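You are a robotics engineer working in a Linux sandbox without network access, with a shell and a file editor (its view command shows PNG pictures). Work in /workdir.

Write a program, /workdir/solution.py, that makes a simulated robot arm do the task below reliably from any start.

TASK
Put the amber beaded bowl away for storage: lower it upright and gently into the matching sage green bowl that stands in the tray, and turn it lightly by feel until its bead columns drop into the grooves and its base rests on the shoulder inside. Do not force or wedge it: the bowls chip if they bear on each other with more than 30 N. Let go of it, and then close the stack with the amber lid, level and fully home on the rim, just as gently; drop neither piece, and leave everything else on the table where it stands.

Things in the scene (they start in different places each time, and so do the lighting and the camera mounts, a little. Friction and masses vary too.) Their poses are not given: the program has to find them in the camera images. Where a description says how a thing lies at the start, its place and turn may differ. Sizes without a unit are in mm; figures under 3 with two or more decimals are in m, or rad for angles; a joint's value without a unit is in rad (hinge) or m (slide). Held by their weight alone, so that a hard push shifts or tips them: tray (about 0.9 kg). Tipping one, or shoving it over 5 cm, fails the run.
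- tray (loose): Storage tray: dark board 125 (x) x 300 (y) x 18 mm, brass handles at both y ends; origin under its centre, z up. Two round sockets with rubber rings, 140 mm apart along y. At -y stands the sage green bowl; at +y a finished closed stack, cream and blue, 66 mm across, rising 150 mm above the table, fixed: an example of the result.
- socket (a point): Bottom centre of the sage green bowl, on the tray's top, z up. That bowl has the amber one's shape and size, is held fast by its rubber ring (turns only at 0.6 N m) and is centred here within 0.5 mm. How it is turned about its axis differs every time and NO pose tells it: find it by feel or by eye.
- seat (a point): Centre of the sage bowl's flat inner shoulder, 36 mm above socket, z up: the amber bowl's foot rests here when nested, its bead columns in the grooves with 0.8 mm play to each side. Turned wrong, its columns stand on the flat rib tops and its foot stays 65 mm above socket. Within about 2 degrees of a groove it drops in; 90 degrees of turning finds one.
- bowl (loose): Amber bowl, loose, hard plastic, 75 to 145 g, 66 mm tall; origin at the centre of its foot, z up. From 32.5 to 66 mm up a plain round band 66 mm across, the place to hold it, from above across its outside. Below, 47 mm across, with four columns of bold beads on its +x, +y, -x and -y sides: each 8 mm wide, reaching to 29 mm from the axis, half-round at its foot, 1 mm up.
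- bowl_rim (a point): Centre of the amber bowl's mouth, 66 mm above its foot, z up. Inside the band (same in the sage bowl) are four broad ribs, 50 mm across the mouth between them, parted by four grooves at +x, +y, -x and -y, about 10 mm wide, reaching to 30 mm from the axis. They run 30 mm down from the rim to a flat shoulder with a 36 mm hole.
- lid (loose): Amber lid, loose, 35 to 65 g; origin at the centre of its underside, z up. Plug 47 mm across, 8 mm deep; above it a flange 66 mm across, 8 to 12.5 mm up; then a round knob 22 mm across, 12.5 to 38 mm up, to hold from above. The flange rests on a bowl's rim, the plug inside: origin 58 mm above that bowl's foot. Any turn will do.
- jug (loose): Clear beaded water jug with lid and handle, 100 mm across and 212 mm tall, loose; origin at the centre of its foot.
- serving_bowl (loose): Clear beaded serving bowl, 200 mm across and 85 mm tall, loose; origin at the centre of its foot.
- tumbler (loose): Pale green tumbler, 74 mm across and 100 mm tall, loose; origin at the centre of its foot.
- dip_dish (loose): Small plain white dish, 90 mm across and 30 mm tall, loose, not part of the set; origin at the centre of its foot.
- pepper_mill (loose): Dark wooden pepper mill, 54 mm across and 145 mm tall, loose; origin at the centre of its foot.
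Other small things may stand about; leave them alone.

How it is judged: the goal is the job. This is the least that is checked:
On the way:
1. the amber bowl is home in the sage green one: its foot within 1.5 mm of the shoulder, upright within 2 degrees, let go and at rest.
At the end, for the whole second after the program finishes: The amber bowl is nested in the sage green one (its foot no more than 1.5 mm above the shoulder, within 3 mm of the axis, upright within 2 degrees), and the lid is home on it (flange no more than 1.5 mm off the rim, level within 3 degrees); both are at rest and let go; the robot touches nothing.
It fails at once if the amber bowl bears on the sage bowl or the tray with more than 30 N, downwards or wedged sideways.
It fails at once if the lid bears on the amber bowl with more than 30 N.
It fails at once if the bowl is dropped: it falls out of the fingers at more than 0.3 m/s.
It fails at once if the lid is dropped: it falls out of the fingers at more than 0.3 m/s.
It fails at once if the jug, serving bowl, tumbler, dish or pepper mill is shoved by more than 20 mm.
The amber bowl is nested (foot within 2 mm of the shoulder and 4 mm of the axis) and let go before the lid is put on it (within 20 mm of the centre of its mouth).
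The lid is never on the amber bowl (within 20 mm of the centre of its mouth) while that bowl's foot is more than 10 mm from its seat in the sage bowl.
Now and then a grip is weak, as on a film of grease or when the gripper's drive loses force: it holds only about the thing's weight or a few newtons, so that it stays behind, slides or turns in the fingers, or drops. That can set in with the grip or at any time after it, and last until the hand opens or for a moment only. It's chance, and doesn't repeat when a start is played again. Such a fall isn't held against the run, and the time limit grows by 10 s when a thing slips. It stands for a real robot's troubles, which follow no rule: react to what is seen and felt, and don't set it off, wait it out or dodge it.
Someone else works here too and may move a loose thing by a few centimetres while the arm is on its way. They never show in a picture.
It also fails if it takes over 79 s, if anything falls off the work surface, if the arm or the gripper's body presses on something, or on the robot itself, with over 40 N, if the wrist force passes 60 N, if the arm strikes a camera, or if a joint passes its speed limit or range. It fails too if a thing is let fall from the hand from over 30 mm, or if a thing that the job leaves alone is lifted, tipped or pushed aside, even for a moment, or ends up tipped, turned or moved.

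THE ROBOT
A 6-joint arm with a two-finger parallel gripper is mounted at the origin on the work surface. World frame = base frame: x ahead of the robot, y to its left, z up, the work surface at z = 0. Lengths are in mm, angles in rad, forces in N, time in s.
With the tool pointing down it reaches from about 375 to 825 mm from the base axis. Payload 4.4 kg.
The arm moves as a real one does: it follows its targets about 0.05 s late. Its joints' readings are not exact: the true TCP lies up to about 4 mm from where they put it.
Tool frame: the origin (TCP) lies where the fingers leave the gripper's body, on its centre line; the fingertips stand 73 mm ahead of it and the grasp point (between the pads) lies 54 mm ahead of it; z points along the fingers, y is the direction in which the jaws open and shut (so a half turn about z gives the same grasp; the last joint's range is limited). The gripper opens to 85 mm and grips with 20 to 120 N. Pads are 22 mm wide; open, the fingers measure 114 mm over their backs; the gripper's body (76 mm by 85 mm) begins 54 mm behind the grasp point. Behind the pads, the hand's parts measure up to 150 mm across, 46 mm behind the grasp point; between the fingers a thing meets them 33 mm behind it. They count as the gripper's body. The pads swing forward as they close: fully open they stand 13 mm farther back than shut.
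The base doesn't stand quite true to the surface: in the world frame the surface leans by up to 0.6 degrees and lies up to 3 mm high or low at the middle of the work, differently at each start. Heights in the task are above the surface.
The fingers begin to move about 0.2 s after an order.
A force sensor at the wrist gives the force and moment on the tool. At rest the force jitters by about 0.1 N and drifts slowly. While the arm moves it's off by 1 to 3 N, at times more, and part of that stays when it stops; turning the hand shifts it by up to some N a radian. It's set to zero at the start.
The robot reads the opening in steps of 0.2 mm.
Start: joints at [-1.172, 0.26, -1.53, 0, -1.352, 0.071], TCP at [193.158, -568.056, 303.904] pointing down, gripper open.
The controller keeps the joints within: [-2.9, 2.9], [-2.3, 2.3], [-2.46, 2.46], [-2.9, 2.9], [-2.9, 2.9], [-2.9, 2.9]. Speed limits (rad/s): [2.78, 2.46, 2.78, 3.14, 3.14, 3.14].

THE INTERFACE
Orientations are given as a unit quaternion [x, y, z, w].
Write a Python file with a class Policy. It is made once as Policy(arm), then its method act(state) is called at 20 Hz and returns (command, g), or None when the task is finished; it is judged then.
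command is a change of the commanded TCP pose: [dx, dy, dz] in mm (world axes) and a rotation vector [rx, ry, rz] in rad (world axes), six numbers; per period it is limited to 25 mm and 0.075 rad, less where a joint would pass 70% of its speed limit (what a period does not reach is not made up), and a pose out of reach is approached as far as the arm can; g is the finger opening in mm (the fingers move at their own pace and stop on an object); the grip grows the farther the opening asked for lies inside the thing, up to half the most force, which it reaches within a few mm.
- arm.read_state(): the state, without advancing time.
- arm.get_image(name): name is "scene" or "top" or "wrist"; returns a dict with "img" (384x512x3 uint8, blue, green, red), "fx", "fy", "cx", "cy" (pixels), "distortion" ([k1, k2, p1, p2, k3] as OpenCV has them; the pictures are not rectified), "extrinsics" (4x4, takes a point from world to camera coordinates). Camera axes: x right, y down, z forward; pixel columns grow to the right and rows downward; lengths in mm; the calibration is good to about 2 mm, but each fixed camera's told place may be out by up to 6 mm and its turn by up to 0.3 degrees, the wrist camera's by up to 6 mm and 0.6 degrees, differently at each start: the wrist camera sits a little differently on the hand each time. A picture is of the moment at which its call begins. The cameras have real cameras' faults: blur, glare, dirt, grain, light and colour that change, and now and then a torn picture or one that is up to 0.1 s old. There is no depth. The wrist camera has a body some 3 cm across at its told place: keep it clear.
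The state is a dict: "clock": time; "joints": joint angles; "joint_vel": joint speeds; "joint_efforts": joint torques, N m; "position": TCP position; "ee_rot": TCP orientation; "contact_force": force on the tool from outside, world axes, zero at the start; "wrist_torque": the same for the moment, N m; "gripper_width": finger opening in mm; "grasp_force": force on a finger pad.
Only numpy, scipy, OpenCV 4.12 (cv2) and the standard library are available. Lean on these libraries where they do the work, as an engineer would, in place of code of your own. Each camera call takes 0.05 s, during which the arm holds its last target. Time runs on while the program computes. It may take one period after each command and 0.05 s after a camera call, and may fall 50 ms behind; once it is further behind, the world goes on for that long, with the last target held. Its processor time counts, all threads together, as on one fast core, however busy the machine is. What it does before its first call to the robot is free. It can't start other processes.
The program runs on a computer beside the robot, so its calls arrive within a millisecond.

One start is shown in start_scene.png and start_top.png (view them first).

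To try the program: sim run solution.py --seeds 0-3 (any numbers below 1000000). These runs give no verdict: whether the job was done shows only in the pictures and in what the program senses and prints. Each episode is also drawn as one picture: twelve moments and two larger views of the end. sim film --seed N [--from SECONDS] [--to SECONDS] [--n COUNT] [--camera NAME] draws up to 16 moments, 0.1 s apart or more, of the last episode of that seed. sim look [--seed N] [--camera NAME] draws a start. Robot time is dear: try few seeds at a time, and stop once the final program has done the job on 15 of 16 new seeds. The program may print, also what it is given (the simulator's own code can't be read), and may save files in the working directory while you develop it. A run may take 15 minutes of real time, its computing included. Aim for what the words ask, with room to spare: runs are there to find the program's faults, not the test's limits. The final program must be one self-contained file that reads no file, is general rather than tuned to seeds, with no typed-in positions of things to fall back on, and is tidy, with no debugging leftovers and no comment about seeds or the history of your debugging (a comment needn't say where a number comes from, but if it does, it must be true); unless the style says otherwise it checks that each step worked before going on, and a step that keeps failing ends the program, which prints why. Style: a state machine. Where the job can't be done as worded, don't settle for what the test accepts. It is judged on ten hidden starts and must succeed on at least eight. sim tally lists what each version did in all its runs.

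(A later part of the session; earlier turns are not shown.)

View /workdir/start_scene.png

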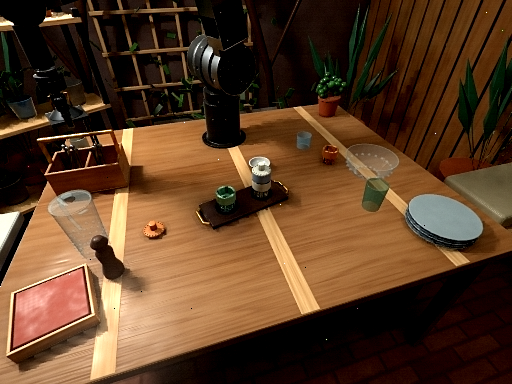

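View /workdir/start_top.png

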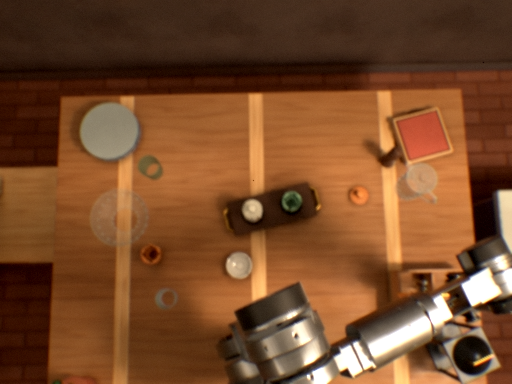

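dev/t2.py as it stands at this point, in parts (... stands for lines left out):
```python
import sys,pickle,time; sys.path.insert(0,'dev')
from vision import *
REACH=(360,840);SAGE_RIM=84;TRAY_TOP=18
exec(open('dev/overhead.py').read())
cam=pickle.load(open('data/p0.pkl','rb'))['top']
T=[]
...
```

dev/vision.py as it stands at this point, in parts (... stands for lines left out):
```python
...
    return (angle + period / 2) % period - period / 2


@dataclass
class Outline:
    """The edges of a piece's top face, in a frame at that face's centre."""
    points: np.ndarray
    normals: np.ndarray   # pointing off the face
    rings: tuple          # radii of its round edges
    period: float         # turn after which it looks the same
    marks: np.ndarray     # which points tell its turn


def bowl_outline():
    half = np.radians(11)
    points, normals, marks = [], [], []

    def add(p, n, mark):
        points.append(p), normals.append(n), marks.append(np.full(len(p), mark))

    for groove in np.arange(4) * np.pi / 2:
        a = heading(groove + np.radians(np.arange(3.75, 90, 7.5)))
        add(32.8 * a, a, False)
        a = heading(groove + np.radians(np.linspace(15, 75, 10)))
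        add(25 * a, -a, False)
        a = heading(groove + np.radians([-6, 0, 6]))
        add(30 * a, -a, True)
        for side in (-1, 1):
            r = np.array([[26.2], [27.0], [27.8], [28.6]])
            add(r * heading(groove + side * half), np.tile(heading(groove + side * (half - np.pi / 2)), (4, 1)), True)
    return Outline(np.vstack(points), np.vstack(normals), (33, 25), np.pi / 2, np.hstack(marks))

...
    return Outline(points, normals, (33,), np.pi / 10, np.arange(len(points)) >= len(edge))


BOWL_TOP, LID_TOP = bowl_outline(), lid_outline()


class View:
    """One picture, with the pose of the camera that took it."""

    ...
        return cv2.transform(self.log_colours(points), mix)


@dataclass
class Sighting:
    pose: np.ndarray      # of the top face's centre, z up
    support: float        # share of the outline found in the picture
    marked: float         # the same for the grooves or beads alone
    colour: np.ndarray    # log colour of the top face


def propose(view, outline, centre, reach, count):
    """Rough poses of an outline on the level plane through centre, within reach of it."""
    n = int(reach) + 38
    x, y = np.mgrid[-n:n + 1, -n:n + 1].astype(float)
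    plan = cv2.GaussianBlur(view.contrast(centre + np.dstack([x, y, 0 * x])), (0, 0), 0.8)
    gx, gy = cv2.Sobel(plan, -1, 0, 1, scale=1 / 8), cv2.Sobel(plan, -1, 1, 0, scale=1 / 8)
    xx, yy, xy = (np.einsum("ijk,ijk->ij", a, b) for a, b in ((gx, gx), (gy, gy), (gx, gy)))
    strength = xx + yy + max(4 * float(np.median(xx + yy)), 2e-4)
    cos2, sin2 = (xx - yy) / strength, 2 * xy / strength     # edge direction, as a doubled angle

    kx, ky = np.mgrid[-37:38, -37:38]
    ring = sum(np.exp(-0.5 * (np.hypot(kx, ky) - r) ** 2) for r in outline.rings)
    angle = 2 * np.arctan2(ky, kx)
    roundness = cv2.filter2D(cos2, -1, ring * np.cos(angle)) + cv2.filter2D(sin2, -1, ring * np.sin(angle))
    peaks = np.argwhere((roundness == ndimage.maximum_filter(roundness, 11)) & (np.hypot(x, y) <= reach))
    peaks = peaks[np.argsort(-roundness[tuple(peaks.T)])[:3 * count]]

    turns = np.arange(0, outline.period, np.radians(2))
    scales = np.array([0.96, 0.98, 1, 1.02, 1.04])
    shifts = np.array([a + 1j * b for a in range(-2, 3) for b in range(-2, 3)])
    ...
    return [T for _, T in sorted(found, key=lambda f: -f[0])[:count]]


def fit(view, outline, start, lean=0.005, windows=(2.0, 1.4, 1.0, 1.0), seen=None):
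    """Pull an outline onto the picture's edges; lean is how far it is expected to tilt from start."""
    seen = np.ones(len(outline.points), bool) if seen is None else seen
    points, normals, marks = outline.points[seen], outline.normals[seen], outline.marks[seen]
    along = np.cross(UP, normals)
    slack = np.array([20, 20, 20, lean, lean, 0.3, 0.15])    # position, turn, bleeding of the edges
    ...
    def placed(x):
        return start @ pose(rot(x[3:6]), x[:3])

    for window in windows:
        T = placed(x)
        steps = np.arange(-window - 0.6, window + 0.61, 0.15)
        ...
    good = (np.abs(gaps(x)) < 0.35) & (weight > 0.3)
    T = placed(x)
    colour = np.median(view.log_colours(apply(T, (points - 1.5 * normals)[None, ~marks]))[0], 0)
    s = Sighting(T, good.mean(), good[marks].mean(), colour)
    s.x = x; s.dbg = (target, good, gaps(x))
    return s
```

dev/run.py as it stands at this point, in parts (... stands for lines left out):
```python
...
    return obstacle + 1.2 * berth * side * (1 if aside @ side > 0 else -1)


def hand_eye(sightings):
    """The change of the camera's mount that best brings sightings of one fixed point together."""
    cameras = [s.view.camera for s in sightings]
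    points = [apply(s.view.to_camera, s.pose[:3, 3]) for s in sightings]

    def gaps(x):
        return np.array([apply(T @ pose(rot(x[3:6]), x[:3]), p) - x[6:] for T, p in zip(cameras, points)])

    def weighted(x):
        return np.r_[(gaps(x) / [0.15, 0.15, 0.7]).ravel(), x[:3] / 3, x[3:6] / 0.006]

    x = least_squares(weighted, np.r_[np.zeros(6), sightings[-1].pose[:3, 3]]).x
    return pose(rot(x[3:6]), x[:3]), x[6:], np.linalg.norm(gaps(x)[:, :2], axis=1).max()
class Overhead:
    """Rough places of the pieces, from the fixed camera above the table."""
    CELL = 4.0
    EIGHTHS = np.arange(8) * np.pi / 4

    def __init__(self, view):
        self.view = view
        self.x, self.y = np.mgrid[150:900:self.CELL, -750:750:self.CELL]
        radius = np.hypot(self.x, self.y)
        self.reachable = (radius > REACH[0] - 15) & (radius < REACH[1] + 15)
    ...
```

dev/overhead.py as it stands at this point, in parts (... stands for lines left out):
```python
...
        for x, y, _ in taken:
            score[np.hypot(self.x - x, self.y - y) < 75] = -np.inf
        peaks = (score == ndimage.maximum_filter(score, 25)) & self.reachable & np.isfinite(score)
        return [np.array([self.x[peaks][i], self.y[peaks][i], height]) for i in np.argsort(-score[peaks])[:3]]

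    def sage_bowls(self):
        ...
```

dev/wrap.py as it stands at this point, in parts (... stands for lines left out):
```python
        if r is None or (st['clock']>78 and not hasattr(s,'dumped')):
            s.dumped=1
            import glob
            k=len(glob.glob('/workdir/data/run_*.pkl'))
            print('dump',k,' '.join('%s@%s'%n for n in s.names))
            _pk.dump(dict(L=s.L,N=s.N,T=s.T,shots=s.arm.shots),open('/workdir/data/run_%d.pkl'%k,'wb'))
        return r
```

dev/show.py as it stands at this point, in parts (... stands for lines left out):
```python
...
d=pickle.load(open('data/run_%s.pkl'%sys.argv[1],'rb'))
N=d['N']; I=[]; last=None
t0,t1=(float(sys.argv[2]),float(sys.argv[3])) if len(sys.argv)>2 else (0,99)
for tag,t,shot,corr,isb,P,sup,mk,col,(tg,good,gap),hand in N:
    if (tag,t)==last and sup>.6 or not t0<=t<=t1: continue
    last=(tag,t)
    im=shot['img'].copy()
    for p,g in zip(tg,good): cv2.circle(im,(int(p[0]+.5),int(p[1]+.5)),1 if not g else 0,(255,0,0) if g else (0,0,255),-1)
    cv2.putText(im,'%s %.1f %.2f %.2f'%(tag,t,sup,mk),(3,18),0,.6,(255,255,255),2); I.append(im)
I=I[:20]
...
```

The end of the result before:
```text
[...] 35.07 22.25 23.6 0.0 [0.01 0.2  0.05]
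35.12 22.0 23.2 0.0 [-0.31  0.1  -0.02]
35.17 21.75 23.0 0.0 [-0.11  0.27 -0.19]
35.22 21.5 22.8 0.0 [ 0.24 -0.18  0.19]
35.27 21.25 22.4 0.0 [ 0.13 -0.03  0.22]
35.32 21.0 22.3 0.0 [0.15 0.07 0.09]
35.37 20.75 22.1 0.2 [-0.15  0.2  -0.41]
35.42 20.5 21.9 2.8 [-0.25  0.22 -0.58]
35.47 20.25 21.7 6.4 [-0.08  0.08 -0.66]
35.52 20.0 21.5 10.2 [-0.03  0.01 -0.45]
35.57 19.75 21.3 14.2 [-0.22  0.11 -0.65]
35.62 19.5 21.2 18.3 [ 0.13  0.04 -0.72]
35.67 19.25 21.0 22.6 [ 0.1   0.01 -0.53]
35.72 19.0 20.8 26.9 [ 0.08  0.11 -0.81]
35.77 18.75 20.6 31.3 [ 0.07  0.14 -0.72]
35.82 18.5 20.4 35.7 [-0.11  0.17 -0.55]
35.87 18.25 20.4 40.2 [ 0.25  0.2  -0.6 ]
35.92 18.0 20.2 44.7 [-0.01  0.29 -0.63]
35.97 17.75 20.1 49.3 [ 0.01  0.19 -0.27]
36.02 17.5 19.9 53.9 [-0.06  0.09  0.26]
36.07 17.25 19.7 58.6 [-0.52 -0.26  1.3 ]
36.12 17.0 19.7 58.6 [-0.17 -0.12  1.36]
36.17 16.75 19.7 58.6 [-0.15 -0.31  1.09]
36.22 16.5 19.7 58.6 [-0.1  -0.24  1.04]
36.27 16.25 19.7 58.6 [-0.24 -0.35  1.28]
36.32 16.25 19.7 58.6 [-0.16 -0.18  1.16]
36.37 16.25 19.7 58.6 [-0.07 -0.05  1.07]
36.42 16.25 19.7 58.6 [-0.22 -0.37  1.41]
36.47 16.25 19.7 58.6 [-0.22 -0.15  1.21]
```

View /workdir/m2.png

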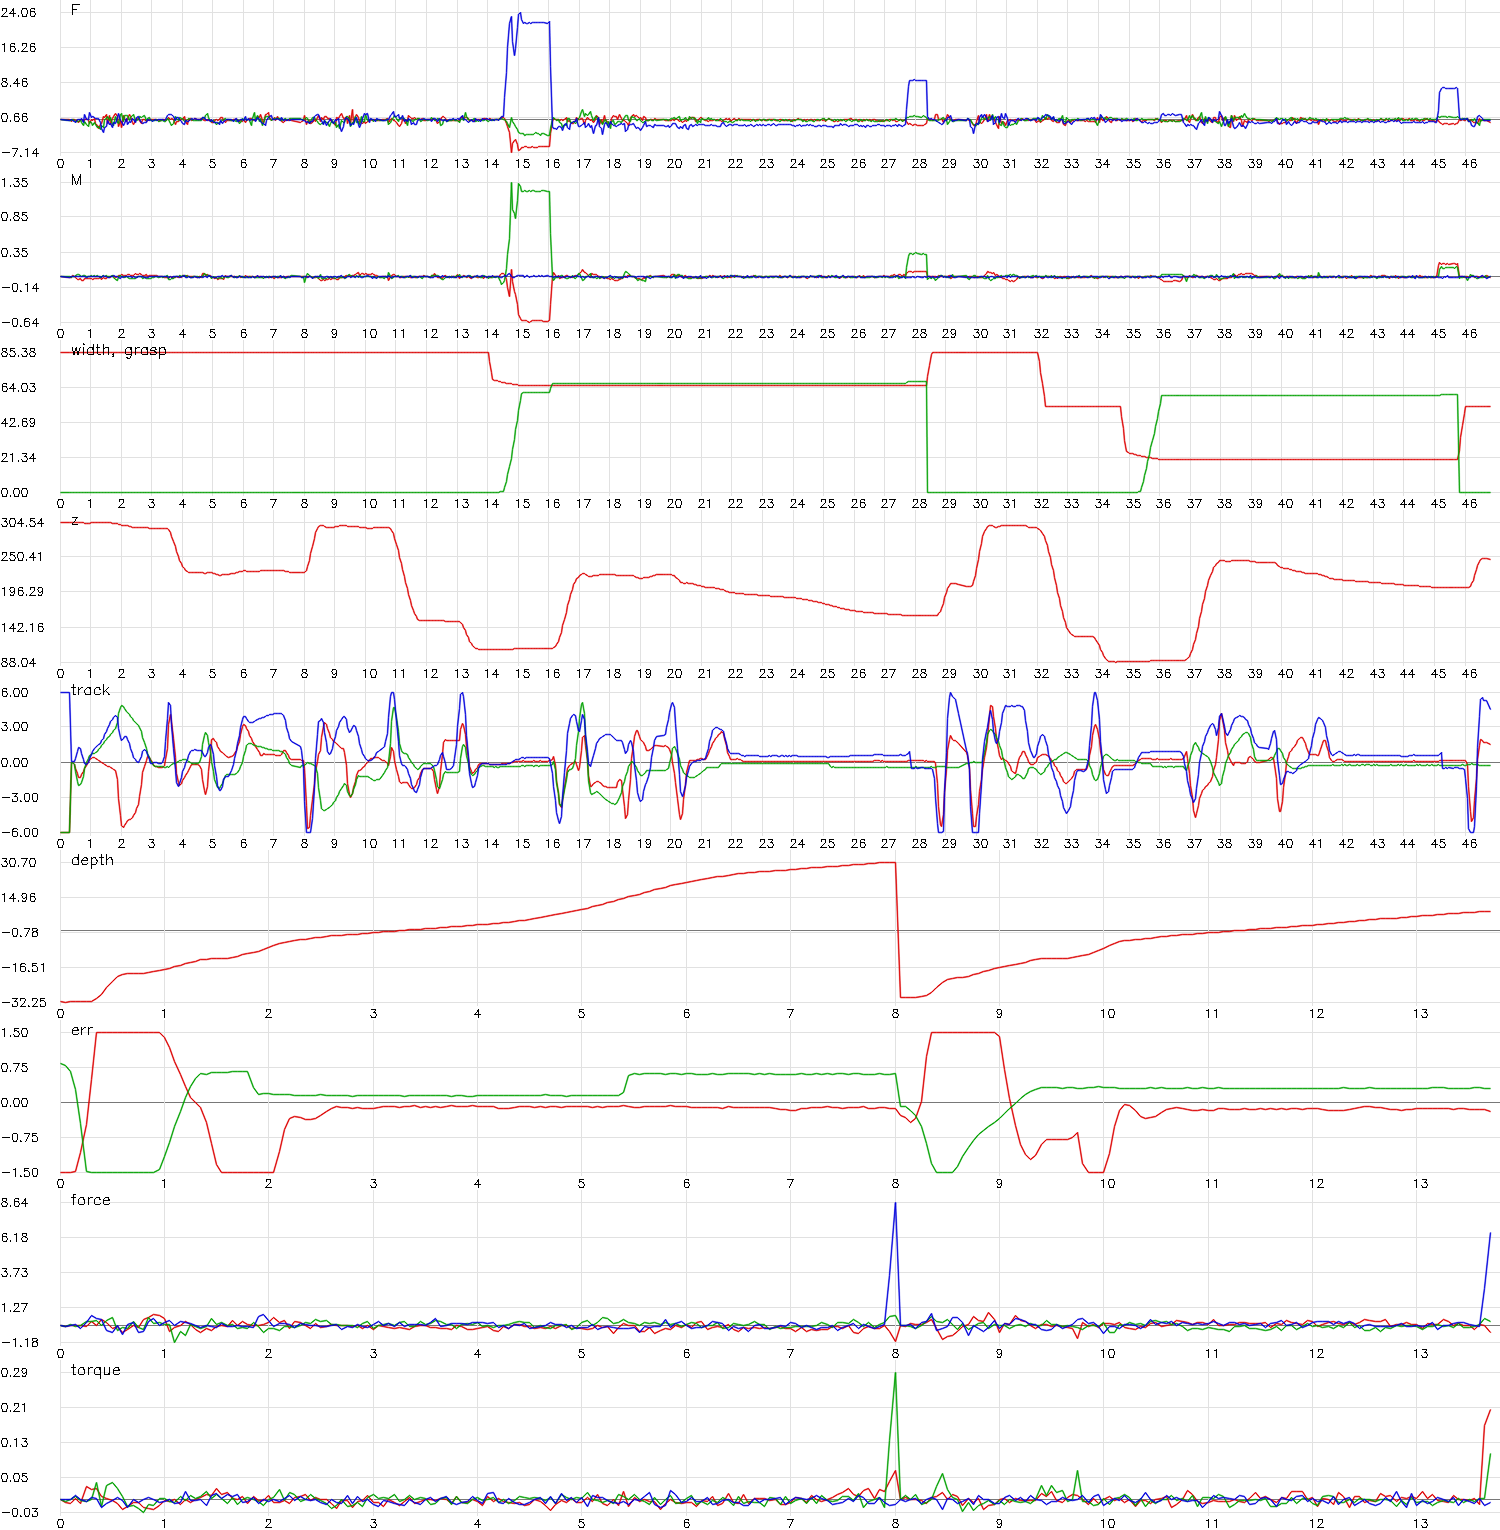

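```bash
cd /workdir; python3 - <<'E'
vision=open('dev/vision.py').read(); overhead=open('dev/overhead.py').read()
head='''"""Nest the amber bowl in the sage one and close the stack with the lid.

The overhead camera gives rough places. The wrist camera, calibrated on the sage bowl at every
start, gives exact ones, the turn of the grooves included. Each piece then creeps down under the
watch of the force sensor; if the bowl's columns stand on the ribs, it is turned by feel.

States, for the bowl and then for the lid:
    survey > calibrate > search > approach > grasp > lift > carry > aim > lower > assess > release > check
and, when a step has not worked: turn, withdraw, put_down, recover.

Lengths are in mm, angles in rad, forces in N.
"""
from collections import Counter
from dataclasses import dataclass

import cv2
import numpy as np
from scipy import ndimage
from scipy.optimize import least_squares
from scipy.spatial.transform import Rotation

cv2.setNumThreads(1)

# The robot
PERIOD = 0.05
START_TCP = np.array([193.158, -568.056, 303.904])   # the controller's first target
REACH = (375, 825)
FULLY_OPEN = 85

# The tray
TRAY_TOP = 18
SAGE_RIM = TRAY_TOP + 66
STACK_LID = 125
SOCKETS_APART = 140
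FACET = np.radians(15)        # a bowl's band has 24 flats

# Moving
CLEAR_HEIGHT = 295            # TCP height at which the fingertips pass over the jug
TRIAL_LIFT = 10
APPROACH_GAP = 30             # between a carried piece and the mouth it is to enter
LOOK_BACK = 62                # drawn back by this, the camera sees the mouth past the held piece
STACK_BERTH = 115
BRISK, CARRYING, STEADY, GENTLE = (460, 900), (320, 500), (250, 450), (120, 220)   # speed, acceleration
TURN_SPEED, TURN_ACCELERATION = 1.4, 4.0
CALIBRATION_VIEWS = ((-0.7, CLEAR_HEIGHT, 45), (-0.7, 225, 75), (-0.7, 225, 5), (0.7, 225, 45))  # turn, height, back

# Feeling
CREEP, SLIDE, SINK = 3.5, 9.0, 13.0   # mm/s where contact is due, inside the grooves, in the open
TOUCH = 3.5
FEELING_TURN = np.radians(18)         # per second
MAX_SETBACKS = 3                      # of one kind, for one piece

UP = np.array([0.0, 0.0, 1.0])
LEVEL = np.array([1.0, 1.0, 0.0])


# ---------------------------------------------------------------- geometry

'''
a=vision.index("def rot("); b=vision.index("@dataclass\nclass Outline"); c=vision.index("BOWL_TOP, LID_TOP ="); d=vision.index("class View")
geo=vision[a:b]+'''def tilt_of(T):
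    """Angle between a frame's z axis and the z axis, up or down, of the frame it is given in."""
    return np.arccos(min(abs(T[2, 2]), 1))


def at_height(point, height):
    return np.array([point[0], point[1], height], float)


def hand_down(yaw, lean=(0, 0, 0)):
    return rot(yaw * UP) @ np.diag([1.0, -1.0, -1.0]) @ rot(lean)


def mean_pose(poses, period):
    """The mean of poses of a thing that looks the same when turned by period."""
    first = poses[0][:3, :3]
    turns = [T[:3, :3] @ rot(np.round(yaw_of(T[:3, :3].T @ first) / period) * period * UP) for T in poses]
    return pose(Rotation.from_matrix(turns).mean().as_matrix(), np.mean([T[:3, 3] for T in poses], 0))


def smooth_step(u):
    u = np.clip(u, 0, 1)
    return u ** 3 * (10 - 15 * u + 6 * u * u)


def limited(vector, most):
    return vector * min(1, most / max(np.linalg.norm(vector), 1e-9))


def detour(start, goal, obstacle, berth):
    """A waypoint that keeps a level path a berth away from an obstacle, or None if it needs none."""
    way = goal - start
    share = (obstacle - start) @ way / max(way @ way, 1)
    aside = start + share * way - obstacle
    if not 0 < share < 1 or np.linalg.norm(aside) > berth:
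        return None
    side = np.cross(UP, way) / np.linalg.norm(way)
    return obstacle + 1.2 * berth * side * (1 if aside @ side > 0 else -1)


# ---------------------------------------------------------------- the pieces

'''
pieces=vision[b:c]+'''@dataclass
class Piece:
    name: str
    outline: Outline
    top: float        # height of the outlined face above the foot
    width: float      # where it is gripped
    opening: float    # of the fingers on the way down to it
    depth: float      # of the outlined face in the tool frame, when gripped
    hover: float      # the same, for the last look before gripping
    sink: float       # of the foot below the rim it goes into, when home

    def foot(self, face):
        return apply(face, -self.top * UP)

    def in_sight(self, held):
        """Which outline points the hand leaves visible to the wrist camera."""
        x, y, _ = apply(held, self.outline.points).T
        return x > -26 if self is BOWL else (x > 8) | ((x < -24) & (np.abs(y) < 8))


BOWL = Piece("amber bowl", bowl_outline(), top=66, width=66, opening=FULLY_OPEN, depth=42, hover=85, sink=30)
LID = Piece("lid", lid_outline(), top=12.5, width=22, opening=52, depth=80, hover=120, sink=8)


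# ---------------------------------------------------------------- vision

'''
vis=vision[d:]
vis=vis.replace('''    s = Sighting(T, good.mean(), good[marks].mean(), colour)
    s.x = x; s.dbg = (target, good, gaps(x))
    return s
''','''    return Sighting(view, T, good.mean(), good[marks].mean(), colour)
''').replace('''class Sighting:
''','''class Sighting:
    view: View
''').replace('''    colour: np.ndarray    # log colour of the top face
''','''    colour: np.ndarray    # log colour of the top face

    @property
    def centre(self):
        return self.pose[:3, 3]

    @property
    def convincing(self):
        return self.support > 0.58 and self.marked > 0.5
''')
vis+='''

def hand_eye(sightings):
    """The change of the camera's mount that best brings sightings of the sage bowl's rim together.

    Returns that change, the rim's centre and the worst sideways misfit.
    """
    cameras = [s.view.camera for s in sightings]
    points = [apply(s.view.to_camera, s.centre) for s in sightings]

    def gaps(x):
        return np.array([apply(T @ pose(rot(x[3:6]), x[:3]), p) - x[6:] for T, p in zip(cameras, points)])

    def weighted(x):
        return np.r_[(gaps(x) / [0.15, 0.15, 0.7]).ravel(), x[:3] / 3, x[3:6] / 0.006, (x[8] - SAGE_RIM) / 3.5]

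    x = least_squares(weighted, np.r_[np.zeros(6), sightings[-1].centre]).x
    return pose(rot(x[3:6]), x[:3]), x[6:], np.linalg.norm(gaps(x)[:, :2], axis=1).max()


'''
overhead=overhead.replace("np.argsort(-score[peaks])[:3]","np.argsort(-score[peaks])[:2]")
policy='''

# ---------------------------------------------------------------- the state machine

class Setback(Exception):
    """A step did not work; the machine goes on in the state given, or stops if that is None."""

    def __init__(self, state, reason):
        super().__init__(reason)
        self.state = state


class Policy:
    """Each state is a generator that yields one command per period and returns the next state."""

    def __init__(self, arm):
        self.arm = arm
        self.state = None
        self.running = self.survey()
        self.setbacks = Counter()

        self.sent = None                # the pose last commanded
        self.place, self.yaw = None, None
        self.lean, self.wanted_lean = np.zeros(3), np.zeros(3)
        self.opening = FULLY_OPEN

        self.mount = None               # the wrist camera's told pose on the hand
        self.correction = np.eye(4)     # from its told pose to its true one
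        self.overhead = None
        self.guesses = []               # where to look for what is wanted next
        self.tray = None                # direction from the sage bowl to the finished stack
        self.square = None              # hand yaw square to the tray
        self.mouth = None               # pose of the rim that the piece goes into

        self.piece = BOWL
        self.seen = None                # its latest sighting, standing free
        self.spot = None                # where it stood on the table
        self.held = None                # pose of its top face in the tool frame
        self.holding = False
        self.calm = np.zeros(6)         # the force sensor's reading without contact
        self.contact = None             # force and moment that ended the last descent, if any
        self.turned, self.turning = 0.0, 1.0

    def act(self, state):
        self.state = state
        while True:
            try:
                return next(self.running), self.opening
            except StopIteration as finished:
                following = finished.value
            except Setback as setback:
                following, reason = setback.state, str(setback)
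                self.setbacks[self.piece.name, reason] += 1
                if following is None or self.setbacks[self.piece.name, reason] > MAX_SETBACKS:
                    following, reason = None, f"giving up: {reason}"
                self.say(reason)
            if following is None:
                return None
            self.running = following()

    def say(self, text):
        print(f"{self.state['clock']:5.1f} s  {text}")

    # Moving and feeling

    def hand(self):
        return pose(Rotation.from_quat(self.state["ee_rot"]).as_matrix(), self.state["position"])

    def wrench(self):
        return np.r_[self.state["contact_force"], self.state["wrist_torque"]]

    def depth(self):
        """How far the held piece's foot is below the rim of the mouth."""
        return self.mouth[2, 3] - self.piece.foot(self.hand() @ self.held)[2]

    def foot_offset(self, yaw):
        """From the TCP to the held piece's foot, at a hand yaw."""
        return self.piece.foot(pose(hand_down(yaw, self.wanted_lean)) @ self.held)

    def tick(self):
        """One period's command towards the wanted place, yaw and lean."""
        self.lean = self.lean + limited(self.wanted_lean - self.lean, 0.012)
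        shift = limited(self.place - self.sent[:3, 3], 24.5)
        turn = limited(Rotation.from_matrix(hand_down(self.yaw, self.lean) @ self.sent[:3, :3].T).as_rotvec(), 0.074)
        self.sent = pose(rot(turn) @ self.sent[:3, :3], self.sent[:3, 3] + shift)
        yield np.r_[shift, turn]
        if self.holding and self.state["gripper_width"] < self.piece.width - 6:
            self.holding = False
            raise Setback(self.recover, f"the {self.piece.name} has left the fingers")

    def wait(self, seconds):
        for _ in range(round(seconds / PERIOD)):
            yield from self.tick()

    def settle(self):
        yield from self.wait(0.1)
        for _ in range(12):
            if np.abs(self.state["joint_vel"]).max() < 0.012:
                return
            yield from self.tick()

    def stop_sinking(self):
        """Take back the servo's lead, so that it does not go on pressing."""
        self.place = at_height(self.place, self.state["position"][2] + 0.3)

    def glide(self, *legs, guard=None):
        """Minimum-jerk legs (place, yaw, pace), each begun as the one before dies away.

        Returns False if it stopped because the force changed by more than guard.
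        """
        start = np.r_[self.place, self.yaw]
        plan, last, end = [], start, 0.0
        for place, yaw, (speed, acceleration) in legs:
            change = np.r_[place, yaw] - last
            distance = np.linalg.norm(change[:3])
            swing = np.arctan2(place[1], place[0]) - np.arctan2(last[1], last[0])
            turn = max(abs(change[3]), 0.8 * abs(change[3] - swing))      # of the hand, and of its last joint
            if distance < 0.05 and turn < 1e-3:
                continue
            time = max(1.875 * distance / speed, np.sqrt(5.8 * distance / acceleration),
                       1.875 * turn / TURN_SPEED, np.sqrt(5.8 * turn / TURN_ACCELERATION), 0.3)
            begin = end - (0.35 * min(time, plan[-1][2]) if plan else 0)
            plan.append((change, begin, time))
            last, end = last + change, begin + time
        before = self.state["contact_force"].copy()
        for t in np.arange(PERIOD, end + PERIOD, PERIOD):
            now = start + sum(change * smooth_step((t - begin) / time) for change, begin, time in plan)
            self.place, self.yaw = now[:3], now[3]
            yield from self.tick()
            if guard and np.linalg.norm(self.state["contact_force"] - before) > guard:
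                self.place = self.state["position"] + 3 * UP
                return False
        return True

    def fly(self, place, yaw):
        """Take the empty hand to a high place, rising clear of everything first."""
        yield from self.glide((at_height(self.place, CLEAR_HEIGHT), self.yaw, BRISK), (place, yaw, BRISK))
        yield from self.settle()

    def lookout(self, target, yaw, height, back):
        """The hand's place for looking at a target, drawn back so that the camera is nearer above it."""
        place = at_height(target, height) - back * heading(yaw)
        radius = np.hypot(*place[:2])
        place[:2] *= np.clip(radius, REACH[0] + 5, REACH[1] - 20) / radius
        return place

    def let_go(self):
        """Open the fingers and rise to just above the piece."""
        piece = self.piece
        self.holding = False
        self.opening = piece.opening
        for _ in range(40):
            yield from self.tick()
            if self.state["gripper_width"] > piece.width + 12:
                break
        else:
            raise Setback(None, "the fingers do not open")
        yield from self.glide((self.place + (piece.hover - piece.depth) * UP, self.yaw, STEADY))
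        self.wanted_lean = np.zeros(3)
        yield from self.settle()

    # Seeing

    def wrist_view(self):
        view = View(self.arm.get_image("wrist"), self.correction)
        self.state = self.arm.read_state()
        return view

    def find(self, outline, guess, reach, sage=False, heights=None, lean=0.005, tries=3):
        """A sighting, by the wrist camera, of an amber (or the sage) piece near guess, or None."""
        for _ in range(tries):
            view = self.wrist_view()
            for height in heights or [guess[2]]:
                for start in propose(view, outline, at_height(guess, height), reach, 2):
                    seen = fit(view, outline, start, lean)
                    blue, green, red = seen.colour
                    if seen.convincing and (green > red if sage else red > max(green, blue + 0.15)):
                        return seen
        return None

    def glimpse_held(self, shifts=((0, 0),)):
        """The held piece's pose in the tool frame from one picture, or None.

        It is sought at its last pose, changed by each (slide along the fingers, swing about the pads) in shifts.
        """
        view = self.wrist_view()
        hand = np.linalg.inv(view.shot["extrinsics"]) @ np.linalg.inv(self.mount)
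        pads = pose(p=(0, 0, 58))
        best = None
        for slide, swing in shifts:
            start = pads @ pose(rot([0, swing, 0])) @ np.linalg.inv(pads) @ pose(p=slide * UP) @ self.held
            seen = fit(view, self.piece.outline, hand @ start, 0.01 if len(shifts) == 1 else 0.15,
                       self.piece.in_sight(start))
            if best is None or seen.support > best.support:
                best = seen
        return np.linalg.inv(hand) @ best.pose if best.convincing else None

    def measure_held(self):
        """Update the held pose from two pictures that agree. Returns how far the foot has moved, or None."""
        before = self.held
        slips = [(slide, swing) for slide in range(-9, 19, 3) for swing in (-0.3, -0.15, 0, 0.15, 0.3)]
        last = None
        for attempt in range(5):
            held = self.glimpse_held(slips) if last is None and attempt in (1, 3) else self.glimpse_held()
            if held is not None:
                self.held = held
                if last is not None and np.linalg.norm(self.piece.foot(held) - self.piece.foot(last)) < 1:
                    self.held = mean_pose([last, held], self.piece.outline.period)
                    return np.linalg.norm(self.piece.foot(self.held) - self.piece.foot(before))
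            last = held
        return None

    # Choosing

    def tray_places(self):
        return [self.mouth[:3, 3] + d * heading(self.tray) for d in (-40, 30, 110, 180)]

    def sweep(self):
        """Places from which to search the arm's whole reach, when the likely ones are empty."""
        return [at_height(r * heading(a), self.piece.top) for r in (520, 720) for a in (-0.6, 0.6, 0)]

    def grasp_yaw(self, place):
        """A yaw near the tray's square one that keeps the fingers' backs away from other things."""
        yaws = self.square + np.radians(np.arange(-80, 81, 5.0))
        return yaws[(self.overhead.crowding(place, yaws) + 0.08 * (yaws - self.square) ** 2).argmin()]

    def mating_yaw(self, near):
        """The hand yaw, near the one given, at which the held piece fits the mouth."""
        if self.piece is LID:
            return near
        turn = yaw_of(pose(hand_down(near, self.wanted_lean)) @ self.held)
        return near + wrap(yaw_of(self.mouth) - turn, BOWL.outline.period)

    def aiming_place(self, yaw):
        """Where the hand sees both the held piece and the mouth."""
        height = self.mouth[2, 3] + APPROACH_GAP - self.foot_offset(yaw)[2]
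        return self.lookout(self.mouth[:3, 3], yaw, height, LOOK_BACK)

    def carrying_legs(self, goal, yaw):
        """Up to the goal's height, then level and around the finished stack."""
        above = at_height(self.place, goal[2])
        stack = at_height(self.mouth[:3, 3] + SOCKETS_APART * heading(self.tray), goal[2])
        via = detour(above, goal, stack, STACK_BERTH)
        around = [] if via is None else [(via, (self.yaw + yaw) / 2, CARRYING)]
        return [(above, self.yaw, STEADY), *around, (goal, yaw, CARRYING)]

    # The states of the job

    def survey(self):
        """Take the overhead picture while the arm is still out of the way."""
        self.place, self.yaw = START_TCP.copy(), yaw_of(self.hand())
        if np.linalg.norm(self.place - self.state["position"]) > 2:
            self.place = self.state["position"].copy()
        self.sent = pose(hand_down(self.yaw), self.place)
        self.mount = np.linalg.inv(self.hand()) @ np.linalg.inv(self.arm.get_image("wrist")["extrinsics"])
        shots = [self.arm.get_image("top") for _ in range(3)]
        image = cv2.GaussianBlur(np.median([s["img"] for s in shots], 0), (0, 0), 0.7)
        self.overhead = Overhead(View({**shots[0], "img": image}))
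        self.guesses = self.overhead.sage_bowls()
        yield from self.tick()
        return self.calibrate

    def calibrate(self):
        """Look at the sage bowl from several poses to learn how the camera really sits on the hand."""
        guess = self.guesses[0]
        if self.mouth is None:
            self.tray = self.overhead.tray_direction(guess)
            facing = np.arctan2(guess[1], guess[0])
            self.square = facing + wrap(self.tray + np.pi / 2 - facing, np.pi)
        sightings = []
        for turn, height, back in CALIBRATION_VIEWS:
            yaw = self.square + turn
            place = self.lookout(guess, yaw, height, back)
            if sightings:
                yield from self.glide((place, yaw, STEADY))
                yield from self.settle()
            else:
                yield from self.fly(place, yaw)
            seen = self.find(BOWL.outline, guess, 70 if sightings else 110, sage=True)
            if seen is None:
                if not sightings:
                    self.guesses.append(self.guesses.pop(0))
                raise Setback(self.calibrate, "the sage bowl is not where it was expected")
            if sightings and np.linalg.norm((seen.centre - guess) * LEVEL) > 14:
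                sightings.clear()
            sightings.append(seen)
            self.mouth = seen.pose
            guess = self.guesses[0] = seen.centre
        change, centre, misfit = hand_eye(sightings)
        if misfit > 0.6 or len(sightings) < 3:
            raise Setback(self.calibrate, "the views of the sage bowl disagree")
        self.correction = change
        self.mouth = pose(self.mouth[:3, :3], centre)
        self.guesses = self.overhead.amber_bowls(self.tray_places()) + self.sweep()
        return self.search

    def search(self):
        """Go through the likely places, at a safe height, until the piece is seen."""
        piece = self.piece
        while self.guesses:
            guess = self.guesses.pop(0)
            yaw = self.grasp_yaw(guess)
            yield from self.fly(self.lookout(guess, yaw, CLEAR_HEIGHT, 30), yaw)
            self.seen = self.find(piece.outline, at_height(guess, piece.top), 170, tries=2)
            if self.seen:
                self.spot = self.seen.centre
                return self.approach
        raise Setback(None, f"the {piece.name} is nowhere to be seen standing upright")

    def approach(self):
        """Hover just above the piece until it is seen centred under the fingers."""
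        piece = self.piece
        self.opening = piece.opening
        for _ in range(4):
            centre = self.seen.centre
            if not REACH[0] - 25 < np.hypot(*centre[:2]) < REACH[1]:
                raise Setback(None, f"the {piece.name} is out of reach")
            yaw = self.grasp_yaw(centre)
            if piece is BOWL:
                yaw += wrap(yaw_of(self.seen.pose) + FACET / 2 - yaw, FACET)
            legs = [(centre + piece.hover * UP, yaw, STEADY)]
            if np.linalg.norm((centre - self.place) * LEVEL) > 70:
                legs.insert(0, (at_height(centre, self.place[2]), yaw, STEADY))
            yield from self.glide(*legs)
            yield from self.settle()
            self.seen = self.find(piece.outline, centre, 70) or self.find(piece.outline, centre, 70, lean=0.2)
            if self.seen is None:
                raise Setback(self.recover, f"lost sight of the {piece.name}")
            if np.linalg.norm((self.seen.centre - centre) * LEVEL) < 4:
                return self.grasp
        raise Setback(self.recover, f"the {piece.name} does not stay put")

    def grasp(self):
        """Close lightly: under a full grip the pads swing forward and would press the piece down."""
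        piece = self.piece
        if not (yield from self.glide((self.seen.centre + piece.depth * UP, self.yaw, GENTLE), guard=7)):
            raise Setback(self.recover, f"touched something on the way down to the {piece.name}")
        self.opening = piece.width + 1.5
        yield from self.wait(0.15)
        while self.state["grasp_force"] < 1 and self.opening > piece.width - 5:
            self.opening -= 0.25 if self.opening > piece.width - 0.4 else 0.08
            yield from self.tick()
        if abs(self.state["gripper_width"] - piece.width) > 3:
            raise Setback(self.recover, f"the fingers did not close on the {piece.name}")
        self.held = np.linalg.inv(self.hand()) @ self.seen.pose
        self.held[1, 3] = 0
        if self.seen.centre[2] < piece.top + 10:
            self.spot = self.seen.centre
        return self.lift

    def lift(self):
        """Tighten the grip while lifting a little, and see that the piece has come along."""
        piece = self.piece
        self.holding = True
        start, light = self.place, self.opening
        for t in np.arange(PERIOD, 0.8, PERIOD):
            self.place = start + TRIAL_LIFT * smooth_step(t / 0.45) * UP
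            self.opening = light + (piece.width - 8 - light) * smooth_step((t - 0.1) / 0.5)
            yield from self.tick()
        yield from self.wait(0.1)
        moved = self.measure_held()
        if moved is None or moved > 3.5 or self.state["grasp_force"] < 25:
            raise Setback(self.set_back_down, f"the grip on the {piece.name} is weak")
        self.turned = 0.0
        return self.carry

    def carry(self):
        yaw = self.mating_yaw(self.square)
        yield from self.glide(*self.carrying_legs(self.aiming_place(yaw), yaw))
        yield from self.settle()
        return self.aim

    def aim(self):
        """See the held piece and the mouth through the same camera, so that its errors cancel."""
        piece = self.piece
        moved = self.measure_held()
        if moved is None or not -4 < self.held[2, 3] - piece.depth < 12 or tilt_of(self.held) > 0.2:
            raise Setback(self.put_down, f"the {piece.name} has slipped too far in the fingers")
        tilted = tilt_of(self.held) > np.radians(1.8)
        self.wanted_lean = np.cross(self.held[:3, 2], -UP) * tilted

        expected = self.mouth[:3, 3]
        sightings = [self.find(BOWL.outline, expected, 70, sage=piece is BOWL, tries=2) for _ in range(2)]
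        if not all(sightings) or np.linalg.norm(sightings[0].centre - sightings[1].centre) > 1.5:
            yield from self.glide((self.lookout(expected, self.yaw, self.place[2] + 50, LOOK_BACK + 30), self.yaw, STEADY))
            yield from self.settle()
            seen = self.find(BOWL.outline, expected, 110, sage=piece is BOWL)
            if seen:
                self.mouth = seen.pose
            raise Setback(self.carry, "the bowl in the tray was not clear to see")
        self.mouth = mean_pose([s.pose for s in sightings], BOWL.outline.period)
        if np.linalg.norm(self.mouth[:3, 3] - expected) > 12:
            raise Setback(self.carry, "the tray has been moved")
        return self.lower

    def lower(self):
        """Sink into the mouth until the piece meets something or shifts in the fingers.

        The joints stick whenever they stop or reverse, so this is one unbroken, slowing descent.
        """
        piece = self.piece
        yaw, foot = self.yaw, self.place + self.foot_offset(self.yaw)
        axis = foot * LEVEL
        if self.depth() < -APPROACH_GAP / 2:
            yaw, axis = self.mating_yaw(self.yaw), self.mouth[:3, 3] * LEVEL
        aside, turned, height = foot * LEVEL - axis, self.yaw - yaw, foot[2]
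        began = then = glimpsed = self.state["clock"]
        readings, doubts = [], 0
        self.contact = None
        while doubts < 2:
            if self.state["clock"] - glimpsed > (0.1 if doubts else 0.5):
                doubts = 0 if self.follow_held() else doubts + 1
                glimpsed = self.state["clock"]
            depth = self.depth()
            if depth < -3:
                readings.append(self.wrench())
                self.calm = np.median(readings[-12:], 0)
            wrench = self.wrench() - self.calm
            if wrench[2] > TOUCH or np.linalg.norm(wrench[:3]) > 2 * TOUCH:
                self.contact = wrench
                break
            if depth > piece.sink + 3:
                break

            free, fastest = (-2.5 - depth, SINK) if depth < 0 else (min(depth - 4, piece.sink - 3.5 - depth), SLIDE)
            speed = min(np.sqrt(CREEP ** 2 + 16 * max(free, 0)), fastest)
            now = self.state["clock"] + PERIOD
            height -= speed * min(now - then, 2 * PERIOD)
            then = now
            if depth > 0:
                side = wrench[:3] * LEVEL
                axis = axis + limited(0.4 * (side - limited(side, 1.2)), 1.0) * PERIOD
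            left = 1 - smooth_step((now - began) / 1.4)
            self.yaw = yaw + left * turned
            self.place = at_height(axis + left * aside, height) - self.foot_offset(self.yaw)
            yield from self.tick()
        self.stop_sinking()
        yield from self.wait(0.15)
        return self.assess

    def follow_held(self):
        """One look at the held piece: False if it seems to have shifted in the fingers."""
        held = self.glimpse_held()
        if held is None:
            return False
        turn = wrap(yaw_of(np.linalg.inv(self.held) @ held), self.piece.outline.period)
        return np.linalg.norm(self.piece.foot(held) - self.piece.foot(self.held)) < 1.4 and abs(turn) < 0.03

    def assess(self):
        """Decide what the piece has met: its seat, the ribs or something else."""
        piece = self.piece
        moved = self.measure_held()
        depth = self.depth()
        if moved is None:
            if self.contact is not None and abs(depth - piece.sink) < 2:
                return self.release
            raise Setback(self.withdraw, f"cannot make out the {piece.name} in the fingers")
        if depth > piece.sink - 1.5:
            return self.release
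        if self.contact is None and depth > 4:
            raise Setback(self.lower, f"the {piece.name} has slid in the fingers on its way in")
        if self.contact is None or moved > 1.4:
            raise Setback(self.withdraw, f"the {piece.name} has shifted in the fingers")
        if piece is BOWL and -1 < depth < 7 and self.turned < np.radians(110):
            return self.turn
        yield from self.tick()
        raise Setback(self.withdraw, f"the {piece.name} is blocked short of its seat")

    def turn(self):
        """The columns stand on the ribs: turn the bowl under a light load until the load falls away."""
        if self.turned == 0:
            self.say("the columns stand on the ribs: turning by feel")
        if abs(self.contact[5]) > 0.04:           # a column on a groove's edge twists the bowl towards the groove
            self.turning = np.sign(self.contact[5])
        foot = self.place + self.foot_offset(self.yaw)
        unloaded = 0
        while unloaded < 2 and self.turned < np.radians(110):
            load = (self.wrench() - self.calm)[2]
            unloaded = unloaded + 1 if load < 1.5 else 0
            if load > 12:
                foot[2] += 0.15
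            else:
                foot[2] = min(foot[2], self.mouth[2, 3] - self.depth() + 0.1)
                self.yaw += self.turning * FEELING_TURN * PERIOD
                self.turned += FEELING_TURN * PERIOD
            self.place = foot - self.foot_offset(self.yaw)
            yield from self.tick()
        return self.lower

    def release(self):
        yield from self.let_go()
        return self.check

    def check(self):
        """See that the piece, let go, sits level and as deep as it should."""
        piece = self.piece
        home = self.mouth[:3, 3] + (piece.top - piece.sink) * UP
        seen = self.find(piece.outline, home, 40, lean=0.01)
        yield from self.tick()
        if (seen is None or seen.centre[2] > home[2] + 2 or tilt_of(seen.pose) > 0.06
                or np.linalg.norm((seen.centre - home) * LEVEL) > 4):
            raise Setback(self.recover, f"the {piece.name} is not home")
        self.say(f"the {piece.name} is home")
        if piece is LID:
            return None
        self.piece, self.mouth = LID, pose(rot(yaw_of(seen.pose) * UP), seen.centre)
        self.guesses = self.overhead.amber_lids(self.tray_places() + [self.first_spot]) + self.sweep()
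        return self.search

    # The states for setbacks

    def withdraw(self):
        """Draw the piece straight out of the mouth, to aim afresh."""
        yield from self.glide((self.place + max(self.depth() + APPROACH_GAP, 0) * UP, self.yaw, GENTLE))
        self.turned = 0.0
        return self.carry

    def put_down(self):
        """Take a badly held piece back to where it stood, to grip it anew."""
        piece = self.piece
        self.wanted_lean = limited(np.cross(self.held[:3, 2], -UP), 0.35)
        yaw = self.grasp_yaw(self.spot)
        above = at_height(self.spot - self.foot_offset(yaw), self.place[2] + 10)
        low = at_height(above, self.spot[2] - piece.top + 25 - self.foot_offset(yaw)[2])
        yield from self.glide(*self.carrying_legs(above, yaw), (low, yaw, STEADY))
        yield from self.settle()
        self.measure_held()
        yield from self.set_on(self.spot[2] - piece.top)
        return self.recover

    def set_back_down(self):
        """Undo the trial lift, to grip anew."""
        yield from self.set_on(self.seen.centre[2] - self.piece.top)
        self.seen = self.find(self.piece.outline, self.seen.centre, 50)
        return self.approach if self.seen else self.recover

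    def set_on(self, level):
        """Lower the held piece until it touches down, which is due at the level given, and let go."""
        before = self.state["contact_force"][2]
        while self.state["contact_force"][2] - before < TOUCH:
            gap = self.piece.foot(self.hand() @ self.held)[2] - level
            if gap < -1:
                break
            self.place = self.place - np.clip(2 * gap, 5, 20) * PERIOD * UP
            yield from self.tick()
        self.stop_sinking()
        yield from self.let_go()

    def recover(self):
        """Rise, and find where the piece has got to: on the table, on the tray, or on or in the mouth."""
        piece = self.piece
        self.holding = False
        self.wanted_lean = np.zeros(3)
        below = self.state["position"].copy()
        self.opening = piece.opening
        yield from self.wait(0.4)
        yield from self.fly(self.lookout(below, self.yaw, CLEAR_HEIGHT, 30), self.yaw)
        home = self.mouth[:3, 3] + (piece.top - piece.sink) * UP
        heights = [piece.top, piece.top + TRAY_TOP, home[2], home[2] + piece.sink]
        self.seen = (self.find(piece.outline, below, 170, heights=heights, tries=1)
                     or self.find(piece.outline, below, 170, heights=heights, lean=0.2, tries=1))
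        if self.seen is None:
            self.guesses = [self.spot] + self.sweep()
            return self.search
        if np.linalg.norm(self.seen.centre - home) < 3.5 and not self.setbacks[piece.name, f"the {piece.name} is not home"] > 1:
            yield from self.glide((home + piece.hover * UP, self.yaw, STEADY))
            yield from self.settle()
            return self.check
        return self.approach
'''
policy=policy.replace("self.tray_places() + [self.first_spot]","self.tray_places() + [self.bowl_guess]").replace("""                self.spot = self.seen.centre
                return self.approach
        raise""","""                self.spot = self.seen.centre
                self.known.append(self.spot)
                return self.approach
        raise""").replace("self.tray_places() + [self.bowl_guess]","self.tray_places() + self.known").replace("""        self.tray = None  ""","""        self.known = []                 # where pieces have been found
        self.tray = None  """)
vis=vis.replace("def fit(view, outline, start, lean=0.005, windows=(2.0, 1.4, 1.0, 1.0), seen=None):","def fit(view, outline, start, lean, visible=slice(None)):").replace("    seen = np.ones(len(outline.points), bool) if seen is None else seen\n","").replace("outline.points[seen], outline.normals[seen], outline.marks[seen]","outline.points[visible], outline.normals[visible], outline.marks[visible]").replace("for window in windows:","for window in (2.0, 1.4, 1.0, 1.0):")
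open('solution.py','w').write(head+geo+pieces+vis+overhead+policy)
E
cat > dev/wrap.py <<'E'

import pickle as _pk
np.set_printoptions(precision=2,suppress=True)
class _Arm:
    def __init__(s,arm): s.arm=arm; s.shots=[]
    def read_state(s): return s.arm.read_state()
    def get_image(s,n):
        im=s.arm.get_image(n); s.shots.append((n,s.arm.read_state(),im)); return im
_Base=Policy; _fit=fit; _he=hand_eye; _P=[]
def fit(view,outline,start,lean,visible=slice(None)):
    r=_fit(view,outline,start,lean,visible); p=_P[0]
    p.N.append((p.running.__name__+('' if isinstance(visible,slice) else '-held'),p.arm.read_state()['clock'],view.shot,p.correction,outline is BOWL.outline,r.pose,r.support,r.marked,r.colour,view.project(apply(r.pose,outline.points[visible]))))
    return r
def hand_eye(s):
    r=_he(s); print('   cal',r[0][:3,3],Rotation.from_matrix(r[0][:3,:3]).as_rotvec(degrees=True),r[1],'misfit %.2f'%r[2]); return r
class Policy(_Base):
    def __init__(s,arm):
        super().__init__(_Arm(arm)); s.L=[]; s.N=[]; s.T=[]; s.names=[]; _P[:]=[s]
    def measure_held(s):
        r=super().measure_held()
        print('   %.1f'%s.state['clock'],s.running.__name__,'held',s.held[:3,3],'tilt',np.degrees(s.held[:2,2]),'moved',r and round(r,2),'sup %.2f %.2f'%s.N[-1][6:8],*(('depth %.2f'%s.depth(),s.contact) if s.running.__name__=='assess' else ()))
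        return r
    def act(s,st):
        try: r=super().act(st)
        except Exception:
            import traceback; print(traceback.format_exc()); r=None
        nm=s.running.__name__
        if not s.names or s.names[-1][0]!=nm: s.names.append((nm,round(st['clock'],1)))
        s.L.append((st,s.sent.copy(),s.opening,nm))
        if nm in('lower','turn','assess'):
            w=s.wrench()-s.calm
            s.T.append((st['clock'],s.depth(),s.mouth[:3,3]-s.piece.foot(s.hand()@s.held),w[:3],w[3:],s.piece.name))
        if r is None or (st['clock']>78 and not hasattr(s,'dumped')):
            s.dumped=1
            import glob
            k=len(glob.glob('/workdir/data/run_*.pkl'))
            pk={}
            for l in s.L: pk[l[3]]=max(pk.get(l[3],0),np.linalg.norm(l[0]['contact_force']))
            print('   dump',k,' '.join('%s@%s'%n for n in s.names))
            print('   peaks',{a:round(float(b),1) for a,b in pk.items() if b>5})
            for n in(BOWL.name,LID.name):
                T=[a for a in s.T if a[5]==n and 0<a[1]<(28 if n==BOWL.name else 6.5)]
                if T: print('   inside',n,'max err',np.abs([a[2][:2] for a in T]).max(0),'max side M',np.linalg.norm([a[4][:2] for a in T],axis=1).max().round(2))
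            _pk.dump(dict(L=s.L,N=s.N,T=s.T,shots=s.arm.shots),open('/workdir/data/run_%d.pkl'%k,'wb'))
        return r
E
cat > dev/build.sh <<'E'
cd /workdir; cat solution.py dev/wrap.py $1 > dev/run.py
E
python3 - <<'E'
s=open('/workdir/dev/show.py').read()
s=s.replace("col,(tg,good,gap),hand in N","col,tg in N").replace("if (tag,t)==last and sup>.6 or not t0<=t<=t1: continue","if (last and tag==last[0] and t-last[1]<(3 if 'lower' in tag else .4) and (sup>.6 or t==last[1])) or not t0<=t<=t1: continue").replace("for p,g in zip(tg,good): cv2.circle(im,(int(p[0]+.5),int(p[1]+.5)),1 if not g else 0,(255,0,0) if g else (0,0,255),-1)","for p in tg: cv2.circle(im,(int(p[0]+.5),int(p[1]+.5)),0,(255,0,0),-1)")
open('/workdir/dev/show.py','w').write(s)
E
sh dev/build.sh; sim run dev/run.py --seeds 3-5
```

```text
seed 3: ran (50.6 s, 0.8 s of it while the program computed)
  peaks (forces smoothed over 0.04 s; joint_speed as a share of its limit): {'wrist_N': 7.89, 'joint_speed': 0.46}; upsets: ['bowl was moved 25 mm at 1.6 s']
  printed:
       cal [-0.21 -0.31  0.38] [-0.08  0.05  0.23] [642.69 -66.77  84.64] misfit 0.06
       14.8 lift held [ 0.52  0.09 41.58] tilt [-0.18  0.04] moved 0.5 sup 0.83 0.88
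       17.5 aim held [ 0.66  0.2  41.38] tilt [-0.77 -0.08] moved 0.88 sup 0.94 0.93
       26.3 assess held [ 0.72  0.18 41.21] tilt [-0.81 -0.02] moved 0.23 sup 0.94 0.93 depth 30.53 [-1.32  1.24  8.63  0.14  0.19  0.  ]
     27.6 s  the amber bowl is home
       35.1 lift held [ 0.22  0.15 80.27] tilt [-0.6   0.08] moved 1.0 sup 0.93 1.00
       38.8 aim held [ 0.29  0.16 80.11] tilt [-0.66  0.12] moved 0.19 sup 0.79 0.86
       44.5 assess held [ 0.03  0.16 80.34] tilt [-0.86  0.07] moved 0.32 sup 0.78 0.82 depth 8.34 [-0.18  0.25  5.8   0.13  0.07 -0.01]
     45.9 s  the lid is not home
     49.3 s  the lid is home
       dump 4 survey@0.0 calibrate@0.3 search@7.9 approach@10.3 grasp@12.0 lift@13.9 carry@14.7 lower@17.4 release@26.2 check@27.5 search@27.6 approach@30.3 grasp@32.3 lift@34.1 carry@35.0 lower@38.7 release@44.4 check@45.7 recover@45.9 check@49.1
       peaks {'lower': 8.0, 'release': 7.9}
       inside amber bowl max err [0.27 0.26] max side M 0.61
       inside lid max err [0.05 0.28] max side M 0.03
seed 4: ran (45.31 s, 0.61 s of it while the program computed)
  peaks (forces smoothed over 0.04 s; joint_speed as a share of its limit): {'wrist_N': 16.76, 'joint_speed': 0.46}
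  printed:
       cal [ 0.29  1.06 -0.58] [-0.03 -0.1   0.42] [ 599.62 -137.07   82.95] misfit 0.17
       14.0 lift held [ 0.57  0.14 41.11] tilt [ 0.17 -0.16] moved 0.91 sup 0.69 0.75
       16.7 aim held [ 0.53  0.29 41.49] tilt [-0.34  0.08] moved 0.69 sup 0.67 0.64
       25.4 assess held [ 0.53  0.23 41.32] tilt [-0.32 -0.16] moved 0.28 sup 0.70 0.75 depth 30.44 [ 0.1   1.99  7.37  0.27 -0.   -0.01]
     26.7 s  the amber bowl is home
       33.8 lift held [ 0.23  0.14 80.31] tilt [ 0.17 -0.18] moved 0.9 sup 0.86 0.94
       36.9 aim held [ 0.12  0.14 80.49] tilt [ 0.52 -0.21] moved 0.26 sup 0.84 0.92
       42.7 assess held [ 0.03  0.15 80.56] tilt [ 0.5  -0.48] moved 0.13 sup 0.80 0.94 depth 8.95 [-0.49 -0.3   4.57 -0.19  0.19 -0.01]
     44.0 s  the lid is home
       dump 2 survey@0.0 calibrate@0.3 search@7.7 approach@9.7 grasp@11.3 lift@13.0 carry@13.9 lower@16.6 release@25.3 check@26.6 search@26.7 approach@29.3 grasp@31.1 lift@32.9 carry@33.7 lower@36.8 release@42.6 check@43.9
       peaks {'lift': 16.6, 'lower': 6.6, 'release': 5.2}
       inside amber bowl max err [0.12 0.05] max side M 0.29
       inside lid max err [0.07 0.31] max side M 0.02
seed 5: ran (47.75 s, 0.6 s of it while the program computed)
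  peaks (forces smoothed over 0.04 s; joint_speed as a share of its limit): {'wrist_N': 11.12, 'joint_speed': 0.45}
  printed:
       cal [-1.6   3.44 -0.03] [-0.26 -0.1  -0.03] [591.67  64.97  82.71] misfit 0.16
       15.3 lift held [ 0.78 -0.27 41.28] tilt [ 0.29 -0.42] moved 0.26 sup 0.69 0.77
       19.1 aim held [ 0.81 -0.29 41.44] tilt [ 0.16 -0.19] moved 0.37 sup 0.71 0.66
       27.8 assess held [ 0.81 -0.24 41.34] tilt [0.31 0.  ] moved 0.26 sup 0.69 0.70 depth 30.76 [-0.98  0.24  4.58  0.12  0.11  0.01]
     29.5 s  the amber bowl is home
       36.3 lift held [ 0.65 -0.24 79.81] tilt [-0.38  0.21] moved 0.78 sup 0.90 0.94
       39.3 aim held [ 0.54 -0.28 80.01] tilt [-0.24  0.38] moved 0.26 sup 0.84 0.90
       45.1 assess held [ 0.5  -0.29 79.79] tilt [-0.16  0.69] moved 0.25 sup 0.82 0.90 depth 8.62 [-0.32  0.26  4.1   0.18  0.13  0.  ]
     46.5 s  the lid is home
       dump 3 survey@0.0 calibrate@0.3 search@8.1 approach@11.0 grasp@12.7 lift@14.4 carry@15.2 lower@19.0 release@27.7 check@29.4 search@29.5 approach@31.9 grasp@33.5 lift@35.4 carry@36.2 lower@39.2 release@45.0 check@46.4
       peaks {'lift': 9.6, 'lower': 6.0, 'release': 6.0}
       inside amber bowl max err [0.14 0.34] max side M 0.02
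       inside lid max err [0.13 0.31] max side M 0.03
seed 3 drawn, picture: /workdir/pics/film_9_3.png
seed 4 drawn, picture: /workdir/pics/film_9_4.png
seed 5 drawn, picture: /workdir/pics/film_9_5.png
3 run
```

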